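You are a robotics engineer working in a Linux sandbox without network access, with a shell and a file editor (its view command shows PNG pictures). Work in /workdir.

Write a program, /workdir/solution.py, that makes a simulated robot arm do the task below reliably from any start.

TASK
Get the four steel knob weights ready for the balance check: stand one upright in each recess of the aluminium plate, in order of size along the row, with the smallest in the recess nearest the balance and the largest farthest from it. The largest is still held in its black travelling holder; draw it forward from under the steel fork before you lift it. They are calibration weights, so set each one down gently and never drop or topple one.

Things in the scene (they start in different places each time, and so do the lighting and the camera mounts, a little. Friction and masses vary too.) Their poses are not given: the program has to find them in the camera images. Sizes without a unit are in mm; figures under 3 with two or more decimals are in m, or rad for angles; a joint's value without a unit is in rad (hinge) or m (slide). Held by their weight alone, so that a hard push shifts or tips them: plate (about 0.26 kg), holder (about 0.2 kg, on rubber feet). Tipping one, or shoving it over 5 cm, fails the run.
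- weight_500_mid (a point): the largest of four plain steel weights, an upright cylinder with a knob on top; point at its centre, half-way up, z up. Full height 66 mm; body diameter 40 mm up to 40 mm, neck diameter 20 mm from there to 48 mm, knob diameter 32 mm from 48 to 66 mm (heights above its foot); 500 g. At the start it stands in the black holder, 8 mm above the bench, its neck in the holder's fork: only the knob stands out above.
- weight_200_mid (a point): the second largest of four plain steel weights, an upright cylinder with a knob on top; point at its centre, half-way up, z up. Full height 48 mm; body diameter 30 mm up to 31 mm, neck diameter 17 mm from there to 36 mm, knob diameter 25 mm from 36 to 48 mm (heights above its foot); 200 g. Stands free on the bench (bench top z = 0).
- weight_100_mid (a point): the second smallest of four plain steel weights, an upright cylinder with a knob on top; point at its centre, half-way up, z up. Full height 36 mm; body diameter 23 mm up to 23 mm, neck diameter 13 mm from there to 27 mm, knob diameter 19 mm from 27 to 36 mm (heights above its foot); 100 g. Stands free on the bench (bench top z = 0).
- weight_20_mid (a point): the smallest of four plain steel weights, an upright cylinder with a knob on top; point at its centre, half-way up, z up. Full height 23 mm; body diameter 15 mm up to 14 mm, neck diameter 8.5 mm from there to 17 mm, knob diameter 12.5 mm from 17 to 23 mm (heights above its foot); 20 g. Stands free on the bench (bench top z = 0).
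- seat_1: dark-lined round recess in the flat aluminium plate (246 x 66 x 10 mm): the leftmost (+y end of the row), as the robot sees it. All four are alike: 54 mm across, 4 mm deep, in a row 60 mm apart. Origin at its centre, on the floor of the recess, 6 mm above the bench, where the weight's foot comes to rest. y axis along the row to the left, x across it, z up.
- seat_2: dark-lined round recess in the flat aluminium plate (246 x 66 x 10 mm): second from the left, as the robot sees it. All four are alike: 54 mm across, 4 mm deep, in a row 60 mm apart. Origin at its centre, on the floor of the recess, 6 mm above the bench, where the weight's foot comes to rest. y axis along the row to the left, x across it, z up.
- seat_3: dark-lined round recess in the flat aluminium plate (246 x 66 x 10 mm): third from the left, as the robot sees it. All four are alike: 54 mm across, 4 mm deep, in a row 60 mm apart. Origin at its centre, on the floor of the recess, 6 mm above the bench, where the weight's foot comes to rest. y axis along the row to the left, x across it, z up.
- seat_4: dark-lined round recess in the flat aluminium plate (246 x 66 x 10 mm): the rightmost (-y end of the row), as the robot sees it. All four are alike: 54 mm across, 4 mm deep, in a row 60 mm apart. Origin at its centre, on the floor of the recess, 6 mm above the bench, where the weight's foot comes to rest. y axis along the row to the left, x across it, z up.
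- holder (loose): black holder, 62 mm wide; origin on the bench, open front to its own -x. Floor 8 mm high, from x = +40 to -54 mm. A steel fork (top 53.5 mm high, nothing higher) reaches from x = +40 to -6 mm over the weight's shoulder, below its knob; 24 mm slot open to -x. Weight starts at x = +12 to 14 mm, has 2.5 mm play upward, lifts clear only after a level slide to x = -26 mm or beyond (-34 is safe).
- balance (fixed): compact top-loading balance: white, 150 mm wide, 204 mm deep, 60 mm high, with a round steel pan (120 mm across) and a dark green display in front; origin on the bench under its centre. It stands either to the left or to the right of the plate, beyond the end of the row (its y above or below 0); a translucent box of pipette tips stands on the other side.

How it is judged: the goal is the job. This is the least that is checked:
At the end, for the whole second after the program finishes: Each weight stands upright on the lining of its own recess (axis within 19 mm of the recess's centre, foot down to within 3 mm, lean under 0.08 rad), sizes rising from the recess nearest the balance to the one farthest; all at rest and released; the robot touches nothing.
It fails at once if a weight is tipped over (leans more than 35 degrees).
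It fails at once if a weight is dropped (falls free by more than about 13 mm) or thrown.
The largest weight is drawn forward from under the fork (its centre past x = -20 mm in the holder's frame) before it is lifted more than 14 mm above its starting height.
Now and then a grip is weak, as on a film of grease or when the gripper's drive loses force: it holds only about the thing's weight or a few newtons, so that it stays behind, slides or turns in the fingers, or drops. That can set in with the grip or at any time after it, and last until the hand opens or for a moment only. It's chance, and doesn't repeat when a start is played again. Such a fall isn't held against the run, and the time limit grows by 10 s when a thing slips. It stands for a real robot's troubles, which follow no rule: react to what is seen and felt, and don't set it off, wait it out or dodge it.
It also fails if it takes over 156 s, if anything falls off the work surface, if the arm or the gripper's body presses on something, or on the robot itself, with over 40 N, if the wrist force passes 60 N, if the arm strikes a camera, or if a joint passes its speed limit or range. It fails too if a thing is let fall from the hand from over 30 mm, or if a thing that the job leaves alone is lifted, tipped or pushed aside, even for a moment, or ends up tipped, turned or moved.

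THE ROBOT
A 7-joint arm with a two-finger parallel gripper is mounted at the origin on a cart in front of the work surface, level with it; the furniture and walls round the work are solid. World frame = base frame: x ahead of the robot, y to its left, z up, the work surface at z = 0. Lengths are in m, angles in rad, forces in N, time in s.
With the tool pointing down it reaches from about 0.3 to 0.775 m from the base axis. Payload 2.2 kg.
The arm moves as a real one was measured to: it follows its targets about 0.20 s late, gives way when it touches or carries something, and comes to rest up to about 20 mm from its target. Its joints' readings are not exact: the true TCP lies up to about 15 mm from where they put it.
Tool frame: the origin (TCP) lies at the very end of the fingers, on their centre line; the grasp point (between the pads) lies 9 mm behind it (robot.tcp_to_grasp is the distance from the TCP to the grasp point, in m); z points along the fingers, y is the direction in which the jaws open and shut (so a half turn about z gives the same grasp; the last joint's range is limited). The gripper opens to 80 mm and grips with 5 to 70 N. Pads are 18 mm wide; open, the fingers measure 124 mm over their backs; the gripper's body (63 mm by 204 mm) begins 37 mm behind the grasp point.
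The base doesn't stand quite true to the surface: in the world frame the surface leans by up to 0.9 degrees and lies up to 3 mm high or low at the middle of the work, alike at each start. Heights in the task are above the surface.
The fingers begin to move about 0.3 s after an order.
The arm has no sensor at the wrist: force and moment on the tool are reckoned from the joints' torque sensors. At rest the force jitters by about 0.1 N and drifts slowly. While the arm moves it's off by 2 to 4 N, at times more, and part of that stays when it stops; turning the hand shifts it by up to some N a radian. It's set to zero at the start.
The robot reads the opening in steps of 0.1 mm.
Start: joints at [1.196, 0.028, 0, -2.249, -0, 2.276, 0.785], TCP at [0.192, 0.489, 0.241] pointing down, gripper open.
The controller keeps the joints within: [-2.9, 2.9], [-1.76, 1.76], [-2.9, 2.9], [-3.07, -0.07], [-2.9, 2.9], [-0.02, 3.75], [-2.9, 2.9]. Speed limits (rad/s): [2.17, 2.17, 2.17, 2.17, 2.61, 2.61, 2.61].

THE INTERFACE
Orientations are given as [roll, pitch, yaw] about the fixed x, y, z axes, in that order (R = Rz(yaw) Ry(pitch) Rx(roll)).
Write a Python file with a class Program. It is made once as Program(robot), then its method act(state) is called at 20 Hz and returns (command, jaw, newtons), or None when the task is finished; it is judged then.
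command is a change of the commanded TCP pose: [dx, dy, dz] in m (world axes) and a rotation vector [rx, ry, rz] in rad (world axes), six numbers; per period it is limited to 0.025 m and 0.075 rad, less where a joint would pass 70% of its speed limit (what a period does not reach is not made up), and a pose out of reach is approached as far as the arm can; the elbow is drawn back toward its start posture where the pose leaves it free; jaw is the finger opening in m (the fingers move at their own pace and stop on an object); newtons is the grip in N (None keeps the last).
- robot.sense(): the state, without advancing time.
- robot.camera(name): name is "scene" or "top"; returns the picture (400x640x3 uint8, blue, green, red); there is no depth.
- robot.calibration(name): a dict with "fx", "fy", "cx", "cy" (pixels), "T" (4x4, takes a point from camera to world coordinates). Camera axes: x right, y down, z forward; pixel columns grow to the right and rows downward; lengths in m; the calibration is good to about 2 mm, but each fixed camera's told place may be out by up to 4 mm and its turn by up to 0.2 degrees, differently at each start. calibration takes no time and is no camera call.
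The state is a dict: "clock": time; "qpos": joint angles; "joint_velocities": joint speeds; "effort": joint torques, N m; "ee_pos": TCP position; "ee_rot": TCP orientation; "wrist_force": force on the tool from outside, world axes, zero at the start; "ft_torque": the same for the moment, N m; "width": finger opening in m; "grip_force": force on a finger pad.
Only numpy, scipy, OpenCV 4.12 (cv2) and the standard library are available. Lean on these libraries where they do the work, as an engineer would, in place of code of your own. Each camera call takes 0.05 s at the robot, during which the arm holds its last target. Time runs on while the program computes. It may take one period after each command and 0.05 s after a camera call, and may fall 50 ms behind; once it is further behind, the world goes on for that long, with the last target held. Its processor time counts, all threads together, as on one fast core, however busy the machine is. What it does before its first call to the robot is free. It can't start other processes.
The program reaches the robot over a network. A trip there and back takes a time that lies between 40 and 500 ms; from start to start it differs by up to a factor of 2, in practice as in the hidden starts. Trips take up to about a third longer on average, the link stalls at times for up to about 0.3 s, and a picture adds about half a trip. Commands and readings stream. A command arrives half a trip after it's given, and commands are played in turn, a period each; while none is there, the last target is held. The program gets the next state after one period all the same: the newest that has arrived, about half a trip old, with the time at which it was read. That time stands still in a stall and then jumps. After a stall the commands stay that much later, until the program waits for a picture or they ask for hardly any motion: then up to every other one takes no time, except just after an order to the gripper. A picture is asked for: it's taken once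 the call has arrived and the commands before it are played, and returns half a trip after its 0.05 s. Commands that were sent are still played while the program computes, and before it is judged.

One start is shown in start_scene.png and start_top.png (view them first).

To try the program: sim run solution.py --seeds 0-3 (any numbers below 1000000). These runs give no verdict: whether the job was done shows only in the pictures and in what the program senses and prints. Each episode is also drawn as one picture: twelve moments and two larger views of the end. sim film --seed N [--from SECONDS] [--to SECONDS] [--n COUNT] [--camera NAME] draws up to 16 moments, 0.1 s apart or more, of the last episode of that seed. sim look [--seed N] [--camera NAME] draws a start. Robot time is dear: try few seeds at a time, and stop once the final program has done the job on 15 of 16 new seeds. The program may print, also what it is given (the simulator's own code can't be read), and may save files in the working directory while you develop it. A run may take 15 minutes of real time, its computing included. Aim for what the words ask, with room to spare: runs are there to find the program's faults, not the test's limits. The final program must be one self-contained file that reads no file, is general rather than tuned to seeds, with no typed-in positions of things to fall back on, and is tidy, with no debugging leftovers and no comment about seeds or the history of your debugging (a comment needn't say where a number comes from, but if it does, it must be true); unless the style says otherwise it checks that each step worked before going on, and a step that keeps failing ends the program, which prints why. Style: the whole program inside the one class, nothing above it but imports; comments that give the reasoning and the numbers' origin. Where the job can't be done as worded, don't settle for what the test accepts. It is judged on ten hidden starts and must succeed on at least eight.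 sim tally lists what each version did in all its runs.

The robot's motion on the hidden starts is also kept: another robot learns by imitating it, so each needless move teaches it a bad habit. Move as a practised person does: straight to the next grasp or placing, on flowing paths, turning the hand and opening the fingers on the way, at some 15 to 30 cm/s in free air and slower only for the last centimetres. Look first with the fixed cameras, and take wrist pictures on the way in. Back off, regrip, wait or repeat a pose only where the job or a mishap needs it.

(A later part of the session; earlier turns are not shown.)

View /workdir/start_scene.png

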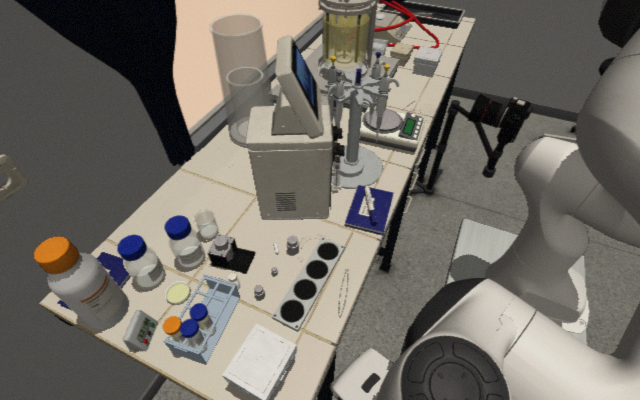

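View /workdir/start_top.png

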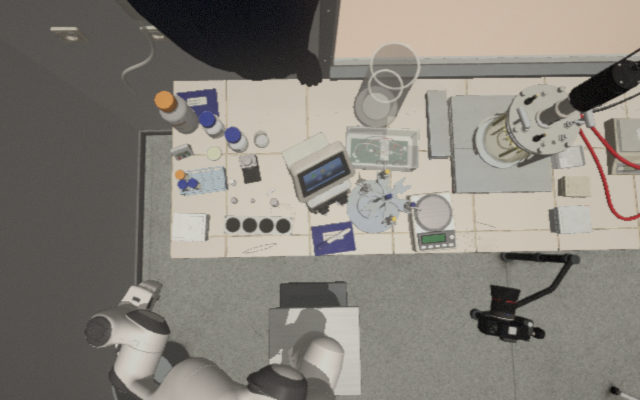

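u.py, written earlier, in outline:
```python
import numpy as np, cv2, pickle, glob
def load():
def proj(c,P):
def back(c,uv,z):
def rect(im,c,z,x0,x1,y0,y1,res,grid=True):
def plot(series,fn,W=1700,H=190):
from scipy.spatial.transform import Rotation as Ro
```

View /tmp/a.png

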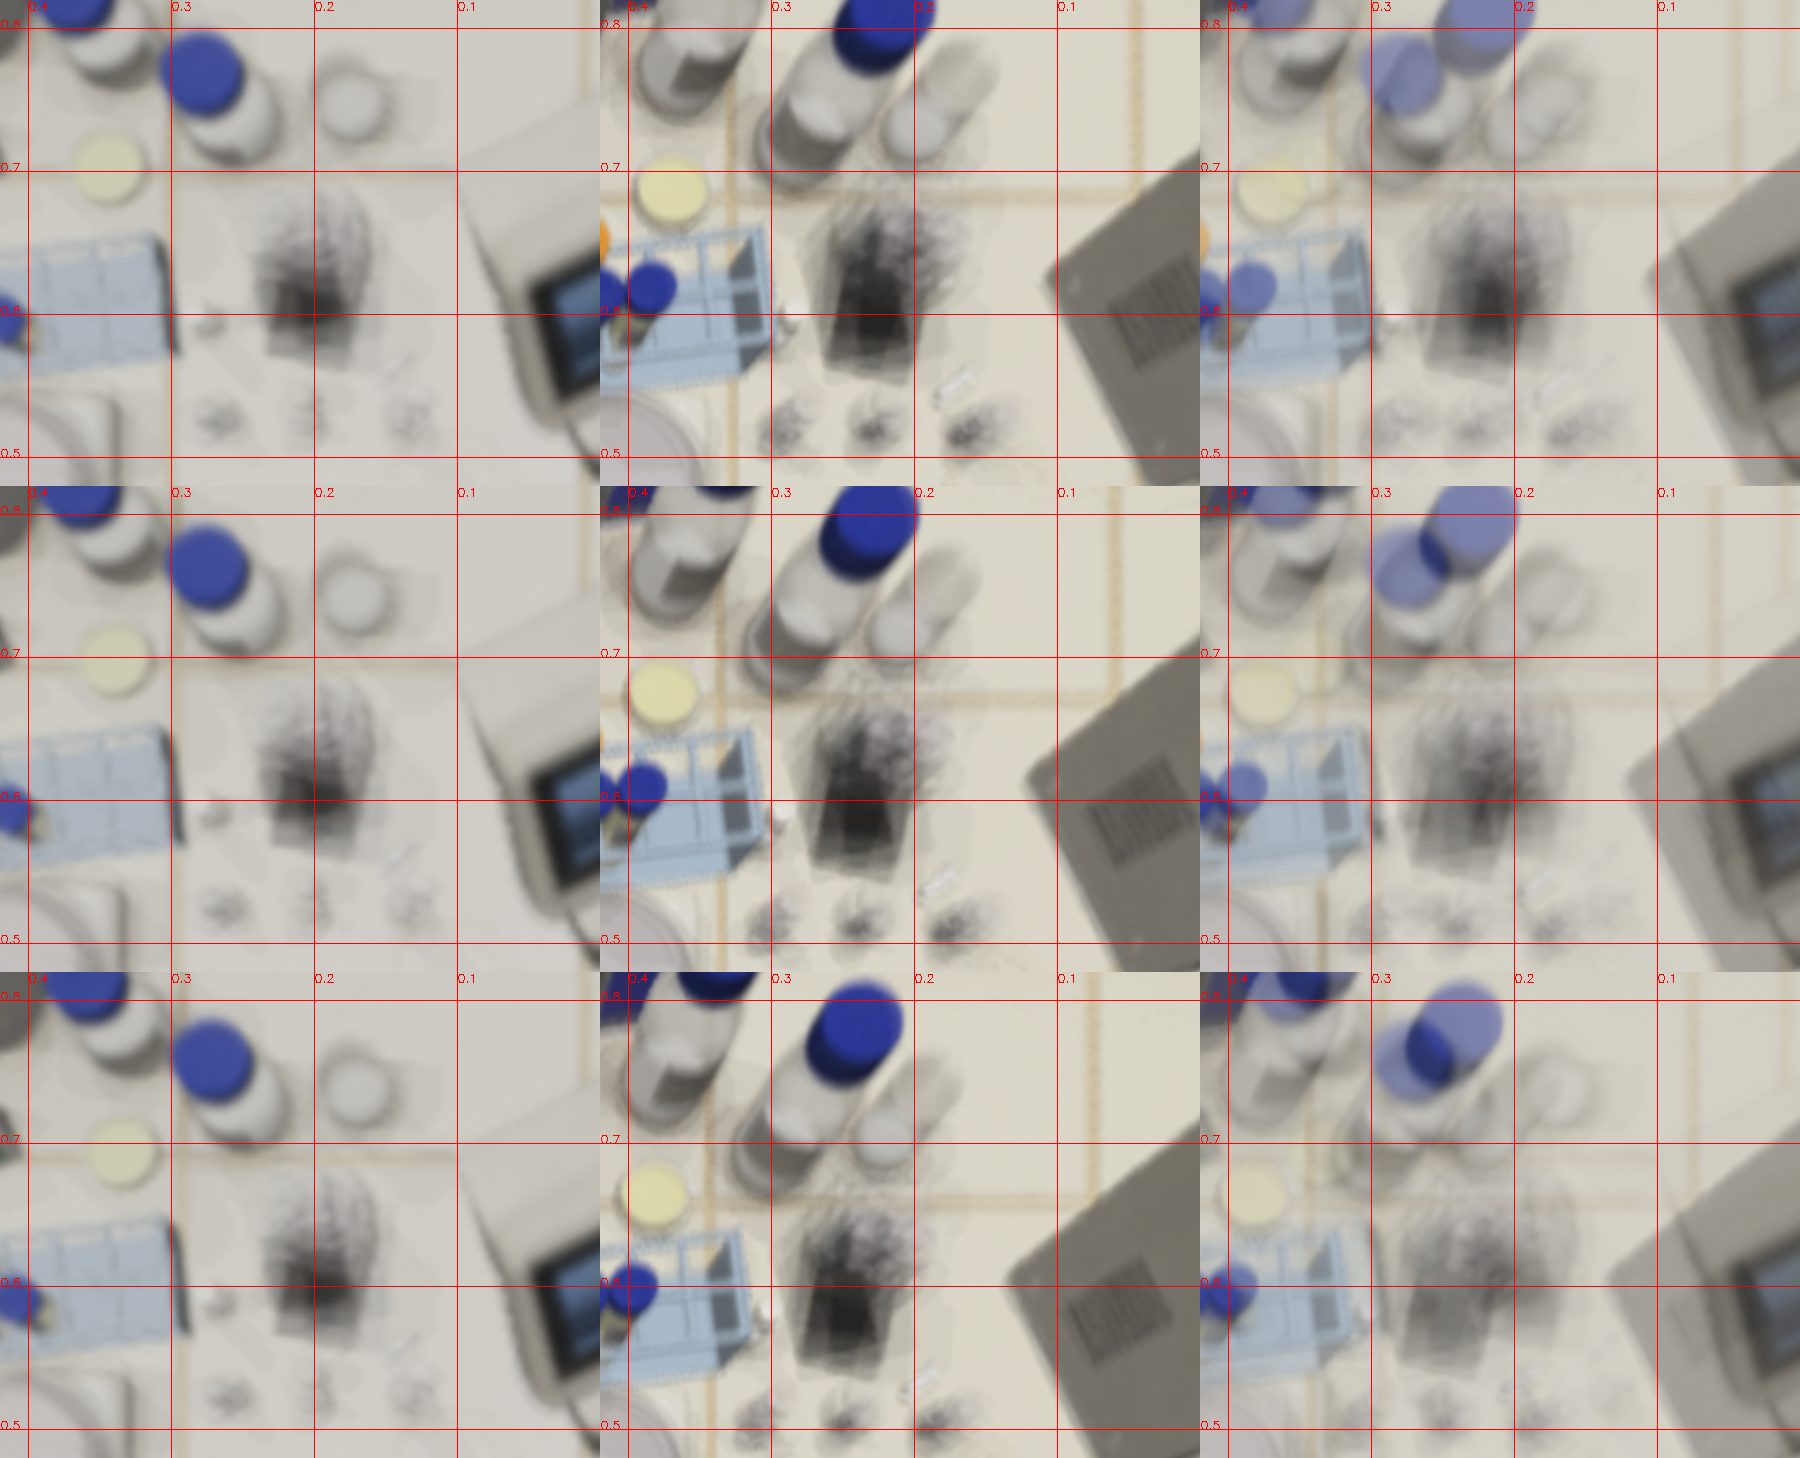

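```bash
cd /workdir; cat > vis.py <<'E'
import numpy as np, cv2, itertools
from scipy import ndimage, optimize
from scipy.spatial.transform import Rotation
class V:
    WEIGHTS = {20: (.0075, .014, .017, .00625, .023), 100: (.0115, .023, .027, .0095, .036),
               200: (.015, .031, .036, .0125, .048), 500: (.020, .040, .048, .016, .066)}
    @staticmethod
    def project(cal, points):
        p = (np.asarray(points, float) - cal["T"][:3, 3]) @ cal["T"][:3, :3]
        return p[..., :2] / p[..., 2:] * [cal["fx"], cal["fy"]] + [cal["cx"], cal["cy"]]
    @staticmethod
    def on_plane(cal, pixels, z):
        p = (np.asarray(pixels, float) - [cal["cx"], cal["cy"]]) / [cal["fx"], cal["fy"]]
        ray = p @ cal["T"][:3, :2].T + cal["T"][:3, 2]
        eye = cal["T"][:3, 3]
        return eye[:2] + ray[..., :2] * (z - eye[2]) / ray[..., 2:]
    def plan_view(self, name, image, low, high, z, step):
        x, y = np.meshgrid(np.arange(low[0], high[0], step), np.arange(low[1], high[1], step), indexing="ij")
        pixels = self.project(self.cal[name], np.dstack([x, y, np.full_like(x, z)])).astype(np.float32)
        return cv2.remap(image, pixels, None, cv2.INTER_LINEAR, borderMode=cv2.BORDER_REPLICATE)
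    @staticmethod
    def grey(image):
        return cv2.cvtColor(image, cv2.COLOR_BGR2GRAY).astype(np.float32)
    @staticmethod
    def turn(a):
        return np.array([[np.cos(a), -np.sin(a)], [np.sin(a), np.cos(a)]])
    def outline(self, name, points, tangents, outwards):
        cal = self.cal[name]
        uv = self.project(cal, points)
        t = self.project(cal, points + 1e-3 * tangents) - uv
        n = t[:, ::-1] * [1, -1] / np.linalg.norm(t, axis=1, keepdims=True)
        side = np.sum(n * (self.project(cal, points + 1e-3 * outwards) - uv), axis=1, keepdims=True)
        return uv, n * np.sign(side)
    @staticmethod
    def contrast(grey, uv, normals, gap=.8):
        def at(p):
            return cv2.remap(grey, p.reshape(-1, len(normals), 2).astype(np.float32), None, cv2.INTER_CUBIC, borderMode=cv2.BORDER_REPLICATE)
        step = at(uv + gap * normals) - at(uv - gap * normals)
        return (np.sign(step) * np.sqrt(np.abs(step) + 4) - 2*np.sign(step)).mean(axis=1)
    def match_outline(self, grey, uv, normals, reach):
        shift = np.zeros(2)
        for span, step in ((reach, .5), (.6, .1)):
            r = np.arange(-span, span + step / 2, step)
            shifts = shift + np.dstack(np.meshgrid(r, r)).reshape(-1, 2)
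            score = self.contrast(grey, uv + shifts[:, None], normals)
            shift = shifts[score.argmax()]
        return shift, score.max()
    def circle(self, name, centre, radius, axes=np.eye(3)):
        a = np.linspace(0, 2 * np.pi, 48, endpoint=False)[:, None]
        out = np.cos(a) * axes[:, 0] + np.sin(a) * axes[:, 1]
        return self.outline(name, centre + radius * out, np.cross(axes[:, 2], out), out)
    def find_seats(self, pics):
        low, high, step = np.array([.28, -.5]), np.array([.8, .55]), .003
        view = self.plan_view("top", self.grey(pics["top"]), low, high, .008, step)
        g = (np.mgrid[-12:13, -12:13] * step)
        disc = (np.hypot(*g) > .027).astype(np.float32)
        match = cv2.matchTemplate(view, disc, cv2.TM_CCOEFF_NORMED)
        peaks = np.argwhere((match == ndimage.maximum_filter(match, 9)) & (match > .6))
        spots = low + (peaks + 12) * step
        best = None
        for a, b in itertools.permutations(spots, 2):
            if a[1] > b[1] and abs(np.linalg.norm(a - b) - .18) < .01:
                row = np.linspace(a, b, 4)
                miss = np.linalg.norm(row[:, None] - spots, axis=2).min(axis=1).max()
                if miss < .006 and (best is None or miss < best[0]): best = miss, row
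        found = {}
        for name in pics:
            grey = self.grey(pics[name]); found[name] = []
            for xy in best[1]:
                c = np.r_[xy, self.ZS]
                shift, score = self.match_outline(grey, *self.circle(name, c, .027), 6)
                found[name].append(self.on_plane(self.cal[name], self.project(self.cal[name], c) + shift, self.ZS))
        return {k:np.array(v) for k,v in found.items()}
    ZS=.009
E
python3 -c "
from u import *;from vis import V
import time
D=load();v=V();A=[]
for d in D:
    v.cal={c:d['cal_'+c] for c in('scene','top')};t=time.time()
    f=v.find_seats({c:d[c] for c in v.cal})
    df=(f['top']-f['scene'])*1000;A.append(df.mean(0))
    print(f['scene'][[0,3]].round(3).ravel(),df.mean(0).round(1),df.std(0).round(2),[(np.linalg.norm(f[c][0]-f[c][3])*1000).round(1) for c in f],round(time.time()-t,3))
print(np.mean(A,0),np.std(A,0))
# radius of the dark disc by direction, scene
R=[]
for d in D:
    v.cal={c:d['cal_'+c] for c in('scene','top')};f=v.find_seats({c:d[c] for c in v.cal});g=v.grey(d['scene'])
    for xy in f['scene']:
        rs=np.arange(.022,.031,.0002);a=np.arange(0,360,30)*np.pi/180
        P=np.stack([xy[0]+rs[None]*np.cos(a)[:,None],xy[1]+rs[None]*np.sin(a)[:,None],np.zeros((12,len(rs)))+.009],-1)
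        R.append(cv2.remap(g,proj(v.cal['scene'],P).astype(np.float32),None,cv2.INTER_CUBIC))
R=np.mean(R,0);print([round(rs[np.diff(r).argmax()]*1000+.1,1) for r in R])
d=D[7];cx,cy=proj(d['cal_scene'],[.43,.2,0]).astype(int)
a=cv2.resize(d['scene'][cy-50:cy+50,cx-45:cx+45],None,fx=9,fy=9,interpolation=cv2.INTER_NEAREST)
d=D[2];cx,cy=proj(d['cal_scene'],[.63,.21,0.02]).astype(int)
b=cv2.resize(((d['scene'][cy-30:cy+30,cx-30:cx+30]/255.)**.55*255).astype(np.uint8),None,fx=15,fy=15,interpolation=cv2.INTER_NEAREST)
cv2.imwrite('/tmp/a.png',np.hstack([a,b]))
"
```

View /tmp/a.png

```text
[0.42  0.291 0.439 0.113] [-3.5  0.7] [0.09 0.09] [np.float64(179.1), np.float64(179.3)] 0.03
[0.438 0.262 0.417 0.083] [ 8.3 -1.3] [0.18 0.25] [np.float64(179.9), np.float64(179.5)] 0.019
[0.425 0.27  0.408 0.092] [ 6.2 -7.3] [0.16 0.35] [np.float64(178.9), np.float64(179.8)] 0.02
[0.412 0.261 0.416 0.08 ] [-1.6 -5.4] [0.22 0.47] [np.float64(180.8), np.float64(179.7)] 0.019
[0.45  0.271 0.433 0.091] [-2.4 -0.5] [0.37 0.62] [np.float64(180.7), np.float64(179.2)] 0.018
[0.445 0.284 0.437 0.104] [-3.1 -2.1] [0.48 0.52] [np.float64(180.4), np.float64(179.2)] 0.018
[0.434 0.266 0.429 0.085] [-2.1 -3.6] [0.23 0.4 ] [np.float64(180.8), np.float64(179.7)] 0.019
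[0.434 0.289 0.423 0.11 ] [ 5.4 -3.5] [0.15 0.02] [np.float64(179.7), np.float64(179.7)] 0.019
[0.418 0.291 0.431 0.111] [-3.8 -2.8] [0.34 0.39] [np.float64(180.5), np.float64(179.3)] 0.019
[0.432 0.266 0.444 0.087] [ 8.8 -3.7] [0.26 0.24] [np.float64(179.9), np.float64(179.7)] 0.019
[0.45  0.262 0.435 0.083] [ 1.4 -2.3] [0.19 0.23] [np.float64(180.2), np.float64(179.6)] 0.018
[0.402 0.278 0.42  0.099] [-1.7 -3.2] [0.27 0.14] [np.float64(180.1), np.float64(180.2)] 0.019
[ 0.98902627 -2.92122901] [4.63526243 2.04540928]
[np.float64(26.5), np.float64(26.1), np.float64(26.9), np.float64(26.5), np.float64(26.9), np.float64(26.1), np.float64(26.5), np.float64(26.5), np.float64(26.7), np.float64(26.3), np.float64(26.3), np.float64(26.3)]
```

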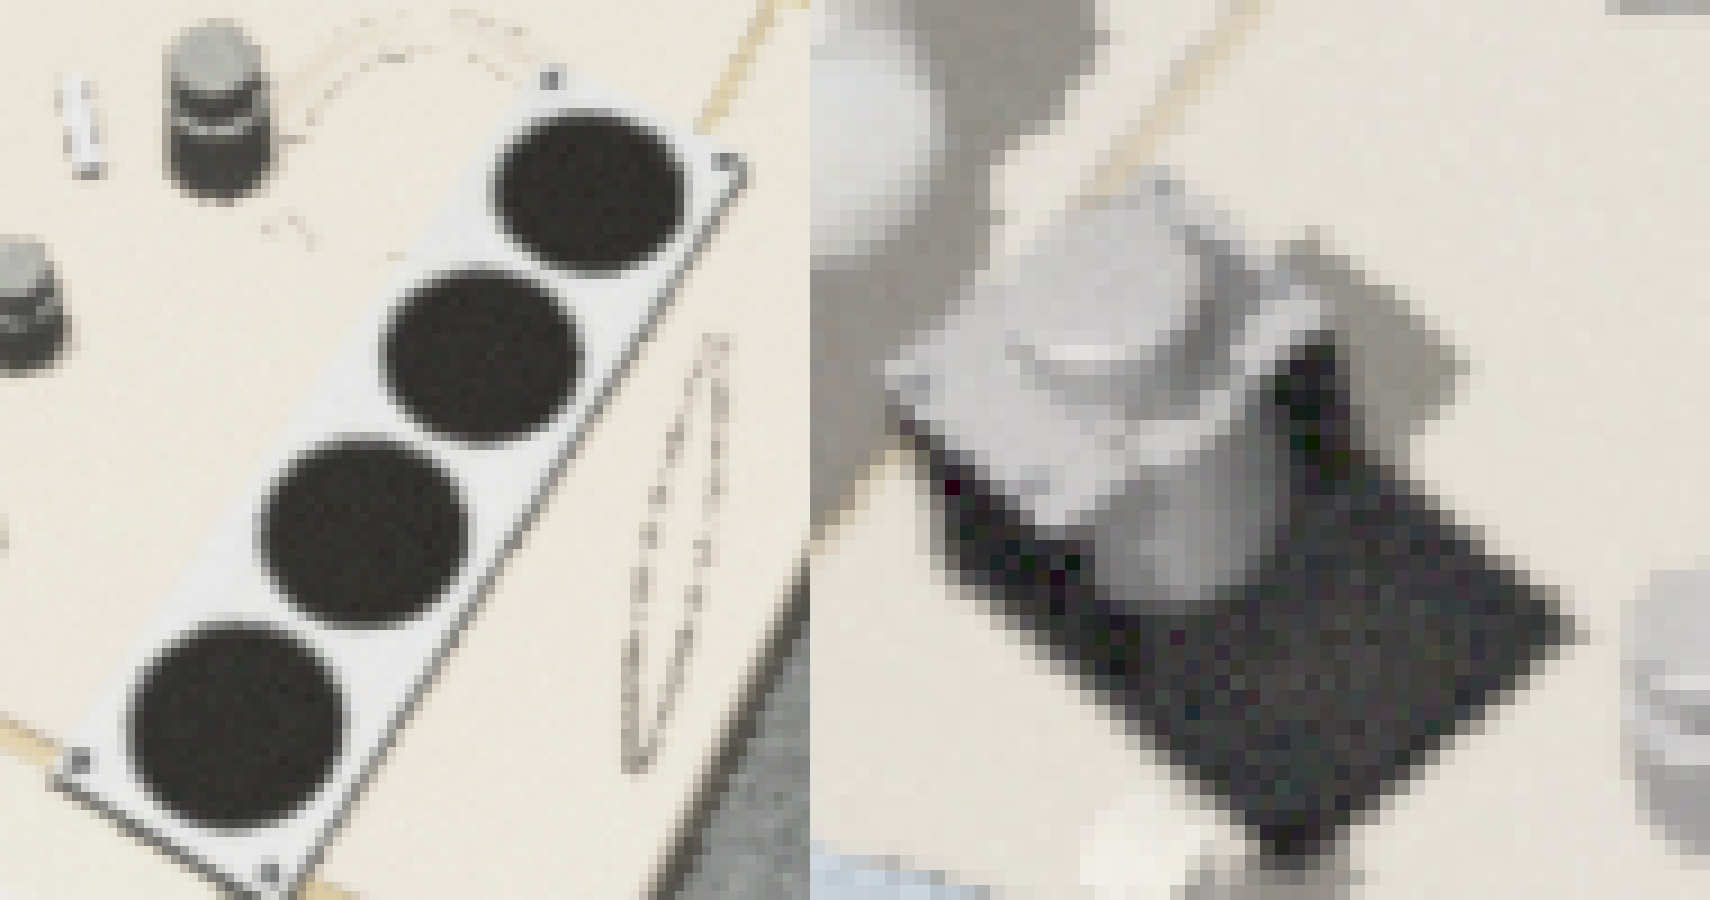

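```bash
cd /workdir; sed -i 's/ZS=.009/ZS=.010/' vis.py; cat >> vis.py <<'E'
    def register(self, found):
        told = {n: dict(c) for n, c in self.cal.items()}
        pixels = {n: self.project(told[n], np.c_[found[n], np.full(4, self.ZS)]) for n in told}
        def apply(x):
            for i, n in enumerate(told):
                T = told[n]["T"].copy()
                T[:3, 3] += x[6 * i:6 * i + 3] - [0, 0, x[12]]
                T[:3, :3] = Rotation.from_rotvec(x[6 * i + 3:6 * i + 6]).as_matrix() @ T[:3, :3]
                self.cal[n] = {**told[n], "T": T}
            self.seats = x[13:15] + np.outer([.09, .03, -.03, -.09], [-np.sin(x[15]), np.cos(x[15])])
        sigma = np.r_[np.tile([.002] * 3 + [.0015] * 3, 2), .003]
        def misfit(x):
            apply(x)
            rims = np.c_[self.seats, np.full(4, self.ZS)]
            return np.concatenate([x[:13] / sigma] + [(self.project(self.cal[n], rims) - pixels[n]).ravel() / .15 for n in told])
        x = optimize.least_squares(misfit, np.r_[np.zeros(13), found["scene"].mean(0), 0], x_scale=.002).x
        apply(x)
        return x
    def holder_outline(self, name, pose):
        edges = [((-.054, -.028, .001), (-.054, .028, .001), (-1, 0, 0))]
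        if name == "scene":
            edges += [((-.05, .031, .001), (.037, .031, .001), (0, 1, 0)),
                      ((-.05, -.031, .008), (-.012, -.031, .008), (0, -1, 0)),
                      ((.04, .031, .006), (.04, .031, .044), (1, 0, 0))]
        else:
            edges += [((-.05, -.031, .001), (.037, -.031, .001), (0, -1, 0)),
                      ((-.05, .031, .008), (-.012, .031, .008), (0, 1, 0))]
        R = Rotation.from_euler("z", pose[2]).as_matrix()
        a, b, out = np.array(edges, float).transpose(1, 0, 2) @ R.T
        points = np.linspace(a, b, 14, axis=1).reshape(-1, 3) + [*pose[:2], 0]
        return self.outline(name, points, np.repeat(b - a, 14, 0), np.repeat(out, 14, 0))
    def find_holder(self, pics):
        grey = {n: self.grey(p) for n, p in pics.items()}
        mid = self.seats.mean(0)
        low, step = mid + [.06, -.2], .002
        view = self.plan_view("scene", grey["scene"], low, mid + [.34, .2], .004, step)
        darkest = ndimage.uniform_filter(view, 25)
        spot = low + step * np.array(np.unravel_index(darkest.argmin(), view.shape))
        best = (-np.inf,)
        for yaw in np.arange(-.7, .71, .07):
            pose = np.r_[spot + self.turn(yaw) @ [.02, 0], yaw]
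            shift, score = self.match_outline(grey["scene"], *self.holder_outline("scene", pose), 11)
            if score > best[0]:
                uv = self.project(self.cal["scene"], [*pose[:2], 0]) + shift
                best = score, np.r_[self.on_plane(self.cal["scene"], uv, 0), yaw]
        fit = optimize.minimize(lambda p: -sum(self.contrast(grey[n], *self.holder_outline(n, p))[0] for n in self.names), best[1], method="Nelder-Mead",
             options=dict(initial_simplex=best[1] + np.vstack([np.zeros(3), np.diag([.002, .002, .04])]), xatol=1e-4, fatol=1e-2))
        return fit.x, -fit.fun, best
    names=("scene","top")
    def weight_layers(self, ground, size, xy, z0, light):
        r, shoulder, neck, rk, top = self.WEIGHTS[size]
        eye = self.cal["scene"]["T"][:3, 3]
        def sweep(a, b, radius):
            d = b - a
            t = np.clip((ground - a) @ d / (d @ d + 1e-12), 0, 1)
            return .5 + .5 * np.tanh((radius - np.linalg.norm(ground - a - t[:, None] * d, axis=1)) / .0017)
        def seen(z1, z2, radius):
            k1, k2 = (eye[2] - z0) / (eye[2] - z0 - z1), (eye[2] - z0) / (eye[2] - z0 - z2)
            return sweep(eye[:2] + k1 * (xy - eye[:2]), eye[:2] + k2 * (xy - eye[:2]), radius * (k1 + k2) / 2)
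        body, rim = seen(0, shoulder, r), seen(shoulder, shoulder, r)
        knob, lid = seen(neck, top, rk), seen(top, top, rk)
        whole = np.maximum(body, knob)
        rim = np.clip(rim - knob, 0, 1)
        side = np.clip(whole - lid - rim, 0, 1)
        across = (ground - xy) @ self.turn(np.pi / 2) @ (xy - eye[:2]) / np.linalg.norm(xy - eye[:2]) / r
        shadow = np.maximum(sweep(xy, xy + light * shoulder, r), sweep(xy + light * neck, xy + light * top, rk))
        return np.c_[1 - whole, (1 - whole) * shadow, lid, rim, side, side * across]
    def fit_weight(self, image, size, xy, z0):
        cal = self.cal["scene"]
        r, top = self.WEIGHTS[size][0], self.WEIGHTS[size][4]
        ends = self.project(cal, [[*xy, z0], [*xy, z0 + top]])
        mask = np.zeros(image.shape[:2], np.uint8)
        cv2.line(mask, *[tuple(e) for e in np.rint(ends).astype(int).tolist()], 1, int(2 * r / .0025) + 7)
        rows, cols = np.nonzero(mask)
        ground = self.on_plane(cal, np.c_[cols, rows], z0)
        colour = image[rows, cols].astype(float)
        def misfit(x):
            A = self.weight_layers(ground, size, x[:2], z0, x[2:])
            self.coef = np.linalg.solve(A.T @ A + 1e-3 * np.eye(A.shape[1]), A.T @ colour)
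            return (A @ self.coef - colour).ravel()
        lights = [.6 * self.turn(a)[0] for a in np.arange(0, 6.2, np.pi / 4)]
        start = min((np.r_[xy, l] for l in lights), key=lambda x: np.sum(misfit(x) ** 2))
        fit = optimize.least_squares(misfit, start, x_scale=[.001, .001, .1, .1], ftol=1e-3, max_nfev=15)
        misfit(fit.x)
        return fit.x, 1 - 2 * fit.cost / np.sum((colour - colour.mean(0)) ** 2), self.coef.mean(1)
    def weight_candidates(self, image, size, low, high, count=4):
        step, half = .0015, 32
        view = self.plan_view("scene", self.grey(image), low - half * step, high + half * step, 0, step)
        mid = (low + high) / 2
        ground = mid + np.mgrid[-half:half + 1, -half:half + 1].reshape(2, -1).T * step
        A = self.weight_layers(ground, size, mid, 0, np.zeros(2))
        template = (A @ [1, 0, .75, .7, .4, 0]).reshape(2 * half + 1, -1).astype(np.float32)
        mask = ndimage.distance_transform_edt(A[:, 0].reshape(template.shape) > .5) < 6
        match = np.nan_to_num(cv2.matchTemplate(view, template, cv2.TM_CCOEFF_NORMED, mask=mask.astype(np.float32)))
        peaks = np.argwhere(match == ndimage.maximum_filter(match, 15))
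        peaks = peaks[np.argsort(-match[tuple(peaks.T)])[:count]]
        return low + peaks * step, match[tuple(peaks.T)]
E
cat > t1.py <<'E'
from u import *;from vis import V
import time
np.set_printoptions(suppress=True,precision=3,linewidth=200)
D=load();v=V();o=[]
for d in D:
    v.cal={c:d['cal_'+c] for c in('scene','top')};t=time.time();pics={c:d[c] for c in v.cal}
    x=v.register(v.find_seats(pics));t1=time.time()
    v.names=('scene',);h1=v.find_holder(pics)[0];v.names=('top',);h2=v.find_holder(pics)[0];v.names=('scene','top')
    t2=time.time();h,s,b=v.find_holder(pics);t3=time.time()
    print('h',round(x[12]*1000,1),'holder',h,round(s,1),(h1-h2)*1000,round(t1-t,2),round(t3-t2,2))
    cx,cy=proj(d['cal_scene'],[.56,.21,0.02]).astype(int);cx-=3
    im=cv2.resize(d['scene'][cy-48:cy+48,cx-48:cx+48],None,fx=5,fy=5,interpolation=cv2.INTER_CUBIC)
    def dots(uv):
        for u in uv: cv2.circle(im,tuple(((u-[cx,cy]+48.5)*5).astype(int)),1,(0,0,255),-1)
    dots(v.holder_outline('scene',h)[0]);k=h[:2]+v.turn(h[2])@[.013,0];dots(v.circle('scene',np.r_[k,.074],.016)[0][::2])
    mid=v.seats.mean(0)
    for size in (20,100,200):
        t=time.time();c,m=v.weight_candidates(d['scene'],size,mid+[.04,-.16],mid+[.2,.16])
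        r=[v.fit_weight(d['scene'],size,xy,0) for xy in c[:3]]
        b=max(r,key=lambda a:a[1])
        print('  ',size,m,np.array([a[1] for a in r]),b[0],b[2].round(),round(time.time()-t,2))
        W=v.WEIGHTS[size];dots(v.circle('scene',np.r_[b[0][:2],0],W[0])[0][::3]);dots(v.circle('scene',np.r_[b[0][:2],W[4]],W[3])[0][::3])
    o.append(im)
cv2.imwrite('/tmp/b.png',np.vstack([np.hstack(o[i:i+4]) for i in range(0,12,4)]))
E
OMP_NUM_THREADS=1 python3 t1.py
```

View /tmp/b.png

```text
h -2.5 holder [ 0.63   0.204 -0.079] 17.3 [ -1.836  -0.698 -72.06 ] 0.03 0.11
   20 [0.952 0.787 0.766 0.598] [0.953 0.787 0.506] [ 0.527  0.147  0.003 -0.164] [204.  70. 140.  83.  84.  39.] 0.06
   100 [0.948 0.811 0.752 0.63 ] [0.955 0.805 0.724] [ 0.538  0.276 -0.145  0.161] [209. -81. 157.  94.  75.  12.] 0.07
   200 [0.942 0.778 0.585 0.555] [0.92  0.807 0.693] [0.521 0.213 0.093 0.018] [203.  35. 139.  80.  73.   8.] 0.07
h -1.4 holder [0.647 0.221 0.124] 16.3 [ -1.617   0.407 -21.793] 0.02 0.13
   20 [0.951 0.702 0.695 0.693] [0.946 0.396 0.678] [ 0.54   0.208 -0.036 -0.256] [201. -35. 174. 159. 109.  29.] 0.05
   100 [0.968 0.789 0.747 0.617] [0.943 0.745 0.79 ] [ 0.54   0.13   0.457 -0.501] [200. -10. 172. 153. 104.  17.] 0.06
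   200 [0.86  0.8   0.543 0.509] [0.915 0.761 0.61 ] [  0.519   0.27  -72.543  58.403] [197.   5. 172. 160. 101.  19.] 0.08
h -3.2 holder [ 0.641  0.217 -0.283] 16.6 [ -1.749  -0.636 -40.303] 0.02 0.11
   20 [0.84  0.721 0.619 0.607] [0.865 0.781 0.704] [ 0.532  0.138 -0.017  0.199] [ 197. -130.  188.  134.  136.   69.] 0.06
   100 [0.779 0.741 0.664 0.539] [0.776 0.913 0.736] [ 0.53   0.28  -0.049 -0.459] [ 200. -115.  167.  161.  108.   57.] 0.07
   200 [0.757 0.696 0.604 0.437] [0.72  0.902 0.641] [ 0.545  0.214 -0.038 -0.494] [ 198. -110.  167.  159.  105.   43.] 0.06
h 0.1 holder [ 0.623  0.202 -0.23 ] 17.3 [ -1.334  -0.797 -56.406] 0.02 0.12
   20 [0.961 0.799 0.726 0.6  ] [0.971 0.722 0.471] [ 0.527  0.21   0.219 -0.269] [195.  67. 156. 133.  68.   7.] 0.05
   100 [0.909 0.829 0.738 0.484] [0.969 0.816 0.782] [ 0.52   0.284  0.03  -0.047] [195. 134. 154. 127.  61.  -0.] 0.08
   200 [0.976 0.777 0.518 0.493] [0.967 0.748 0.553] [ 0.531  0.139  0.237 -0.347] [193. 155. 151. 122.  61.   1.] 0.06
h -0.6 holder [ 0.638  0.201 -0.212] 17.6 [ -1.269   0.464 -44.951] 0.03 0.12
   20 [0.975 0.773 0.745 0.677] [0.96  0.736 0.549] [ 0.528  0.143  0.369 -0.252] [218. -12. 185. 165.  97.   5.] 0.05
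   100 [0.903 0.813 0.758 0.62 ] [0.962 0.754 0.72 ] [ 0.534  0.285 -0.016  0.047] [217.  61. 185. 165.  82.  13.] 0.06
   200 [0.942 0.767 0.574 0.53 ] [0.784 0.764 0.612] [ 0.541  0.215 -0.517  0.554] [208.  14. 188. 174.  87.  11.] 0.07
h -1.1 holder [ 0.623  0.201 -0.302] 18.0 [ -0.891  -0.437 -69.5  ] 0.02 0.12
   20 [0.949 0.774 0.713 0.628] [0.965 0.769 0.527] [ 0.531  0.209 -0.087  0.056] [231.  62. 207. 166.  76.   8.] 0.06
   100 [0.944 0.816 0.691 0.645] [0.961 0.761 0.577] [0.533 0.146 0.06  0.167] [231. -36. 205. 171.  71.  -6.] 0.06
   200 [0.905 0.783 0.558 0.493] [0.945 0.75  0.641] [ 0.535  0.274  0.246 -0.225] [228.  41. 204. 170.  61.  -7.] 0.08
h 0.1 holder [ 0.655  0.211 -0.128] 16.7 [ -1.557  -1.317 -64.83 ] 0.02 0.12
   20 [0.96  0.794 0.697 0.663] [0.962 0.783 0.555] [ 0.522  0.204  0.377 -0.301] [227. -31. 203. 177. 109.  12.] 0.05
   100 [0.915 0.78  0.743 0.585] [0.951 0.764 0.754] [   0.536    0.271  525.134 1411.198] [225.   3. 202. 169.  98.  22.] 0.07
   200 [0.961 0.754 0.537 0.519] [0.956 0.8   0.602] [ 0.521  0.146  0.39  -0.524] [224. -19. 201. 168. 101.  10.] 0.08
h -1.9 holder [0.629 0.222 0.186] 17.5 [ -1.795  -0.937 -27.143] 0.02 0.12
   20 [0.954 0.8   0.708 0.638] [0.98  0.74  0.548] [ 0.524  0.272  0.397 -0.468] [228.  27. 185. 144.  76.  -1.] 0.06
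   100 [0.965 0.804 0.721 0.633] [0.969 0.803 0.773] [ 0.543  0.214  0.411 -0.518] [225.  58. 180. 133.  75.   4.] 0.06
   200 [0.967 0.692 0.506 0.491] [0.978 0.52  0.617] [ 0.525  0.139  0.259 -0.361] [224. 126. 180. 144.  72.   3.] 0.06
h -0.1 holder [ 0.651  0.201 -0.094] 17.5 [ -0.725  -1.152 -57.849] 0.02 0.11
   20 [0.93  0.746 0.677 0.653] [0.949 0.677 0.492] [ 0.544  0.271  0.414 -0.425] [221.   4. 211. 176. 117.  17.] 0.04
   100 [0.954 0.738 0.707 0.63 ] [0.968 0.781 0.715] [ 0.528  0.21   0.156 -0.217] [221.  57. 206. 197. 104.   9.] 0.06
   200 [0.948 0.75  0.536 0.526] [0.957 0.689 0.494] [ 0.526  0.134  0.411 -0.679] [219.  -9. 203. 182. 105.   5.] 0.07
h -1.8 holder [0.644 0.224 0.25 ] 18.2 [ -1.051   0.236 -18.626] 0.02 0.11
   20 [0.911 0.777 0.719 0.699] [0.968 0.824 0.501] [ 0.528  0.284 -0.277  0.015] [235. -68. 208. 149.  86.  42.] 0.05
   100 [0.946 0.818 0.701 0.633] [0.955 0.752 0.765] [ 0.521  0.145 -0.241 -0.022] [233. -71. 203. 154.  86.  26.] 0.07
   200 [0.911 0.795 0.532 0.496] [0.943 0.762 0.634] [ 0.528  0.213 -0.238 -0.024] [233. -80. 200. 151.  80.  20.] 0.07
h -0.4 holder [0.637 0.193 0.192] 15.5 [ -1.194  -1.081 -35.987] 0.02 0.12
   20 [0.955 0.756 0.725 0.606] [0.975 0.57  0.764] [0.524 0.214 0.125 0.175] [202. -34. 162. 114.  99. -15.] 0.05
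   100 [0.955 0.794 0.761 0.634] [0.966 0.632 0.816] [0.534 0.145 0.073 0.155] [200. -49. 163. 135.  99.  -7.] 0.07
   200 [0.893 0.801 0.549 0.536] [0.881 0.795 0.616] [ 0.526  0.287  0.629 -0.35 ] [194.  10. 160. 149.  92.  -9.] 0.07
h -0.5 holder [ 0.621  0.186 -0.103] 14.6 [ -3.357   0.173 -26.471] 0.02 0.12
   20 [0.698 0.68  0.628 0.611] [0.933 0.741 0.459] [ 0.532  0.2   -0.625 -0.563] [172. -77. 159. 151. 104.  65.] 0.06
   100 [0.679 0.658 0.649 0.63 ] [0.807 0.745 0.587] [0.501 0.331 0.732 0.292] [167. -75. 126.  94.  92.  -3.] 0.07
   200 [0.701 0.591 0.521 0.504] [0.929 0.831 0.551] [ 0.516  0.132 -0.569 -0.533] [170. -76. 154. 138. 101.  52.] 0.05
```

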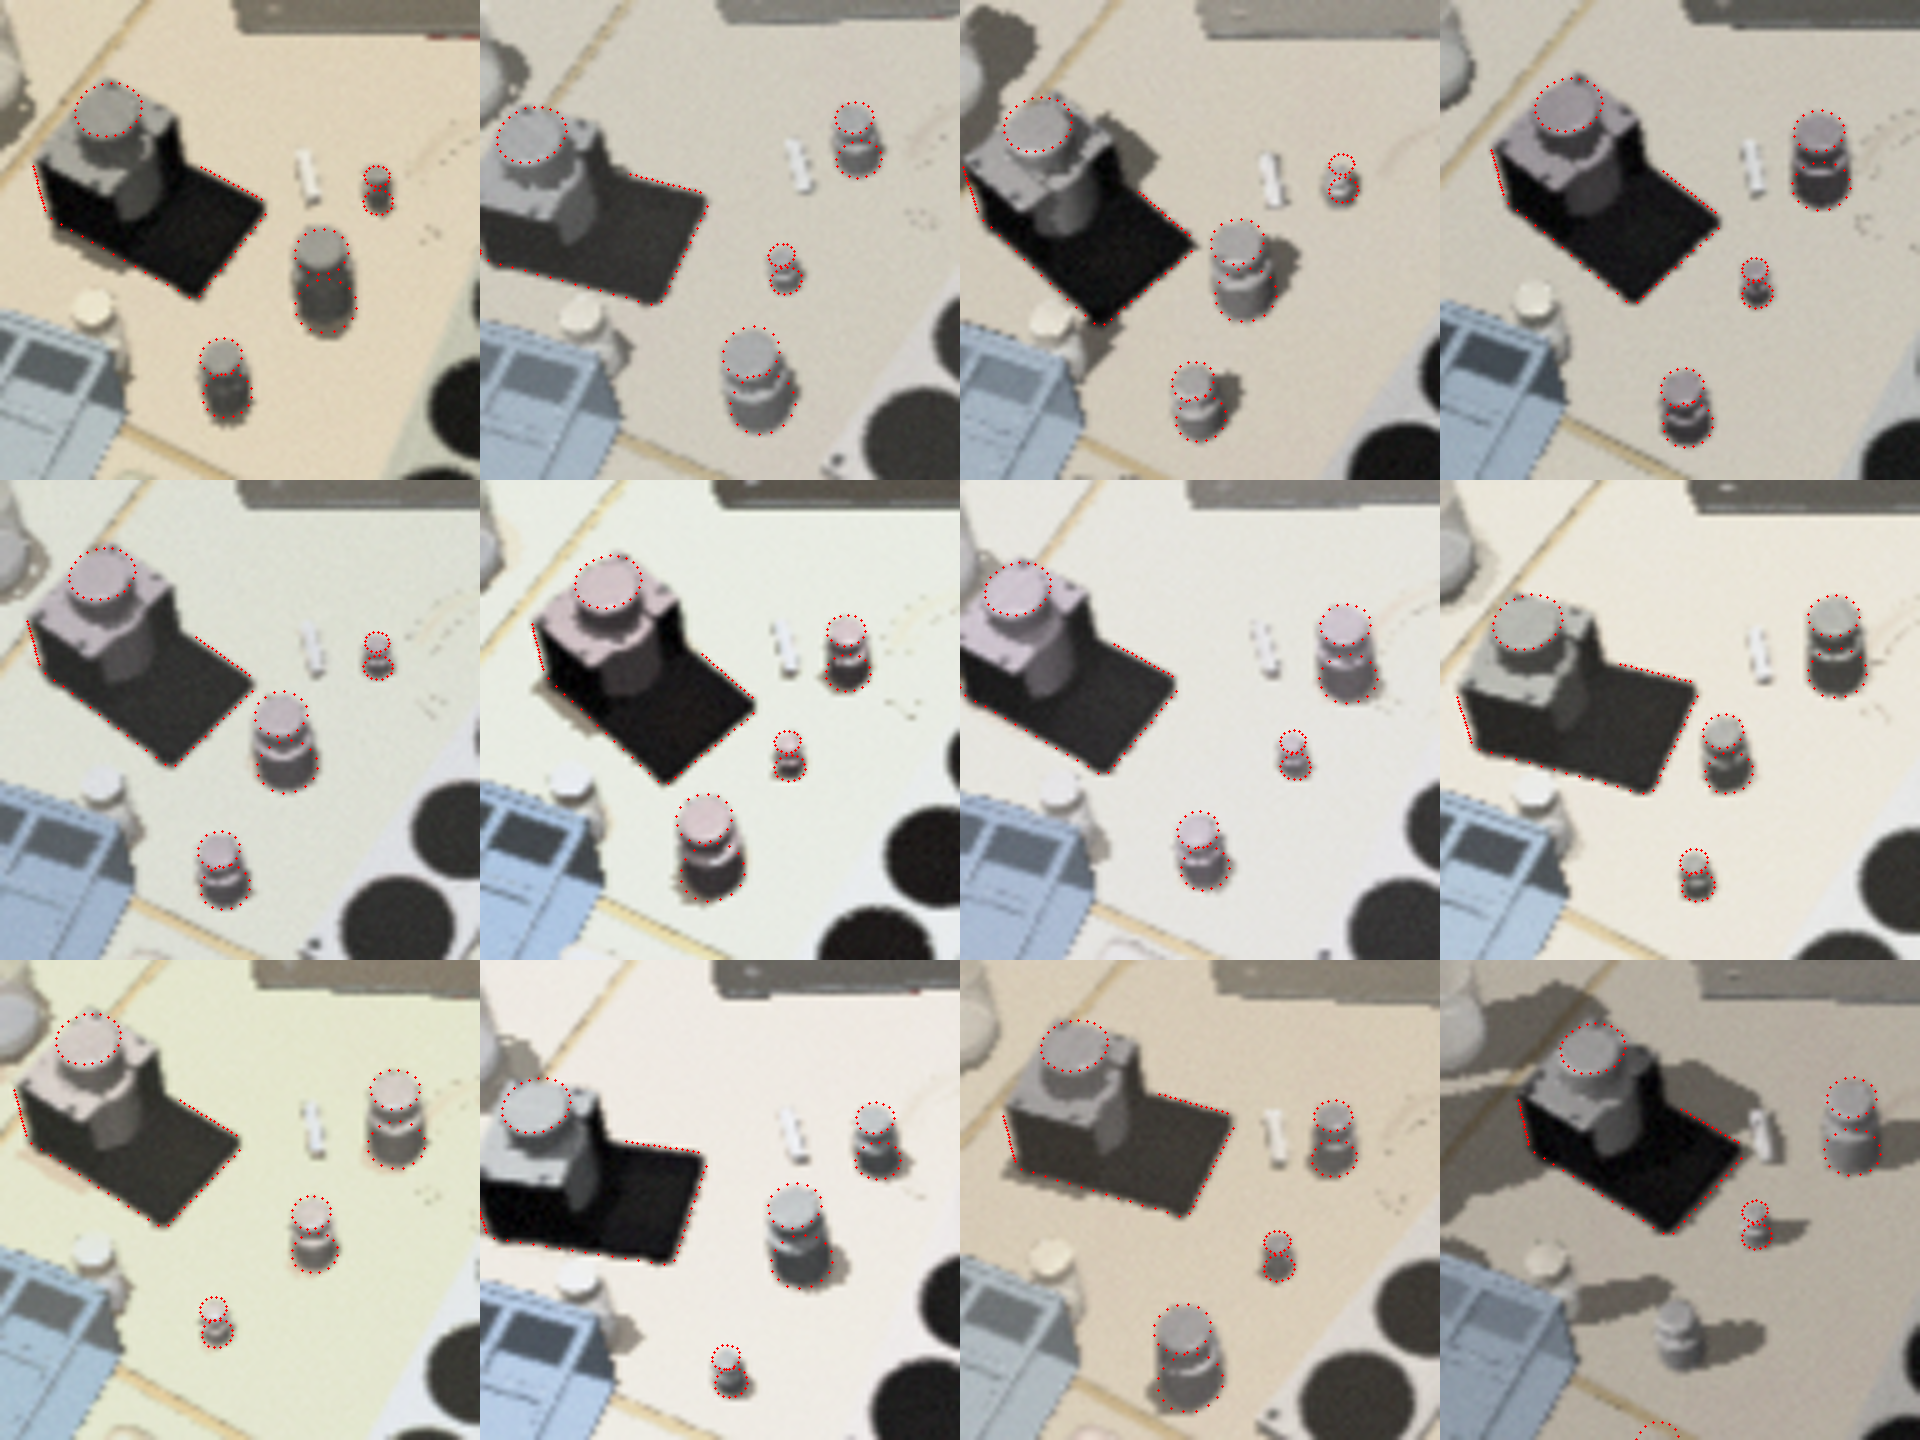

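```bash
cd /workdir; mkdir -p looks; for s in $(seq 12 71); do f=$(sim look --seed $s --camera scene | sed 's/picture: //'); mv $f looks/s$s.png; done; python3 -c "
import cv2,numpy as np
o=[]
for s in range(12,72):
    im=cv2.imread('looks/s%d.png'%s)[205:345,190:370].copy();cv2.putText(im,str(s),(0,12),0,.5,(0,0,255));o.append(im)
cv2.imwrite('/tmp/a.png',np.vstack([np.hstack(o[i:i+10]) for i in range(0,60,10)]))"
```

View /tmp/a.png

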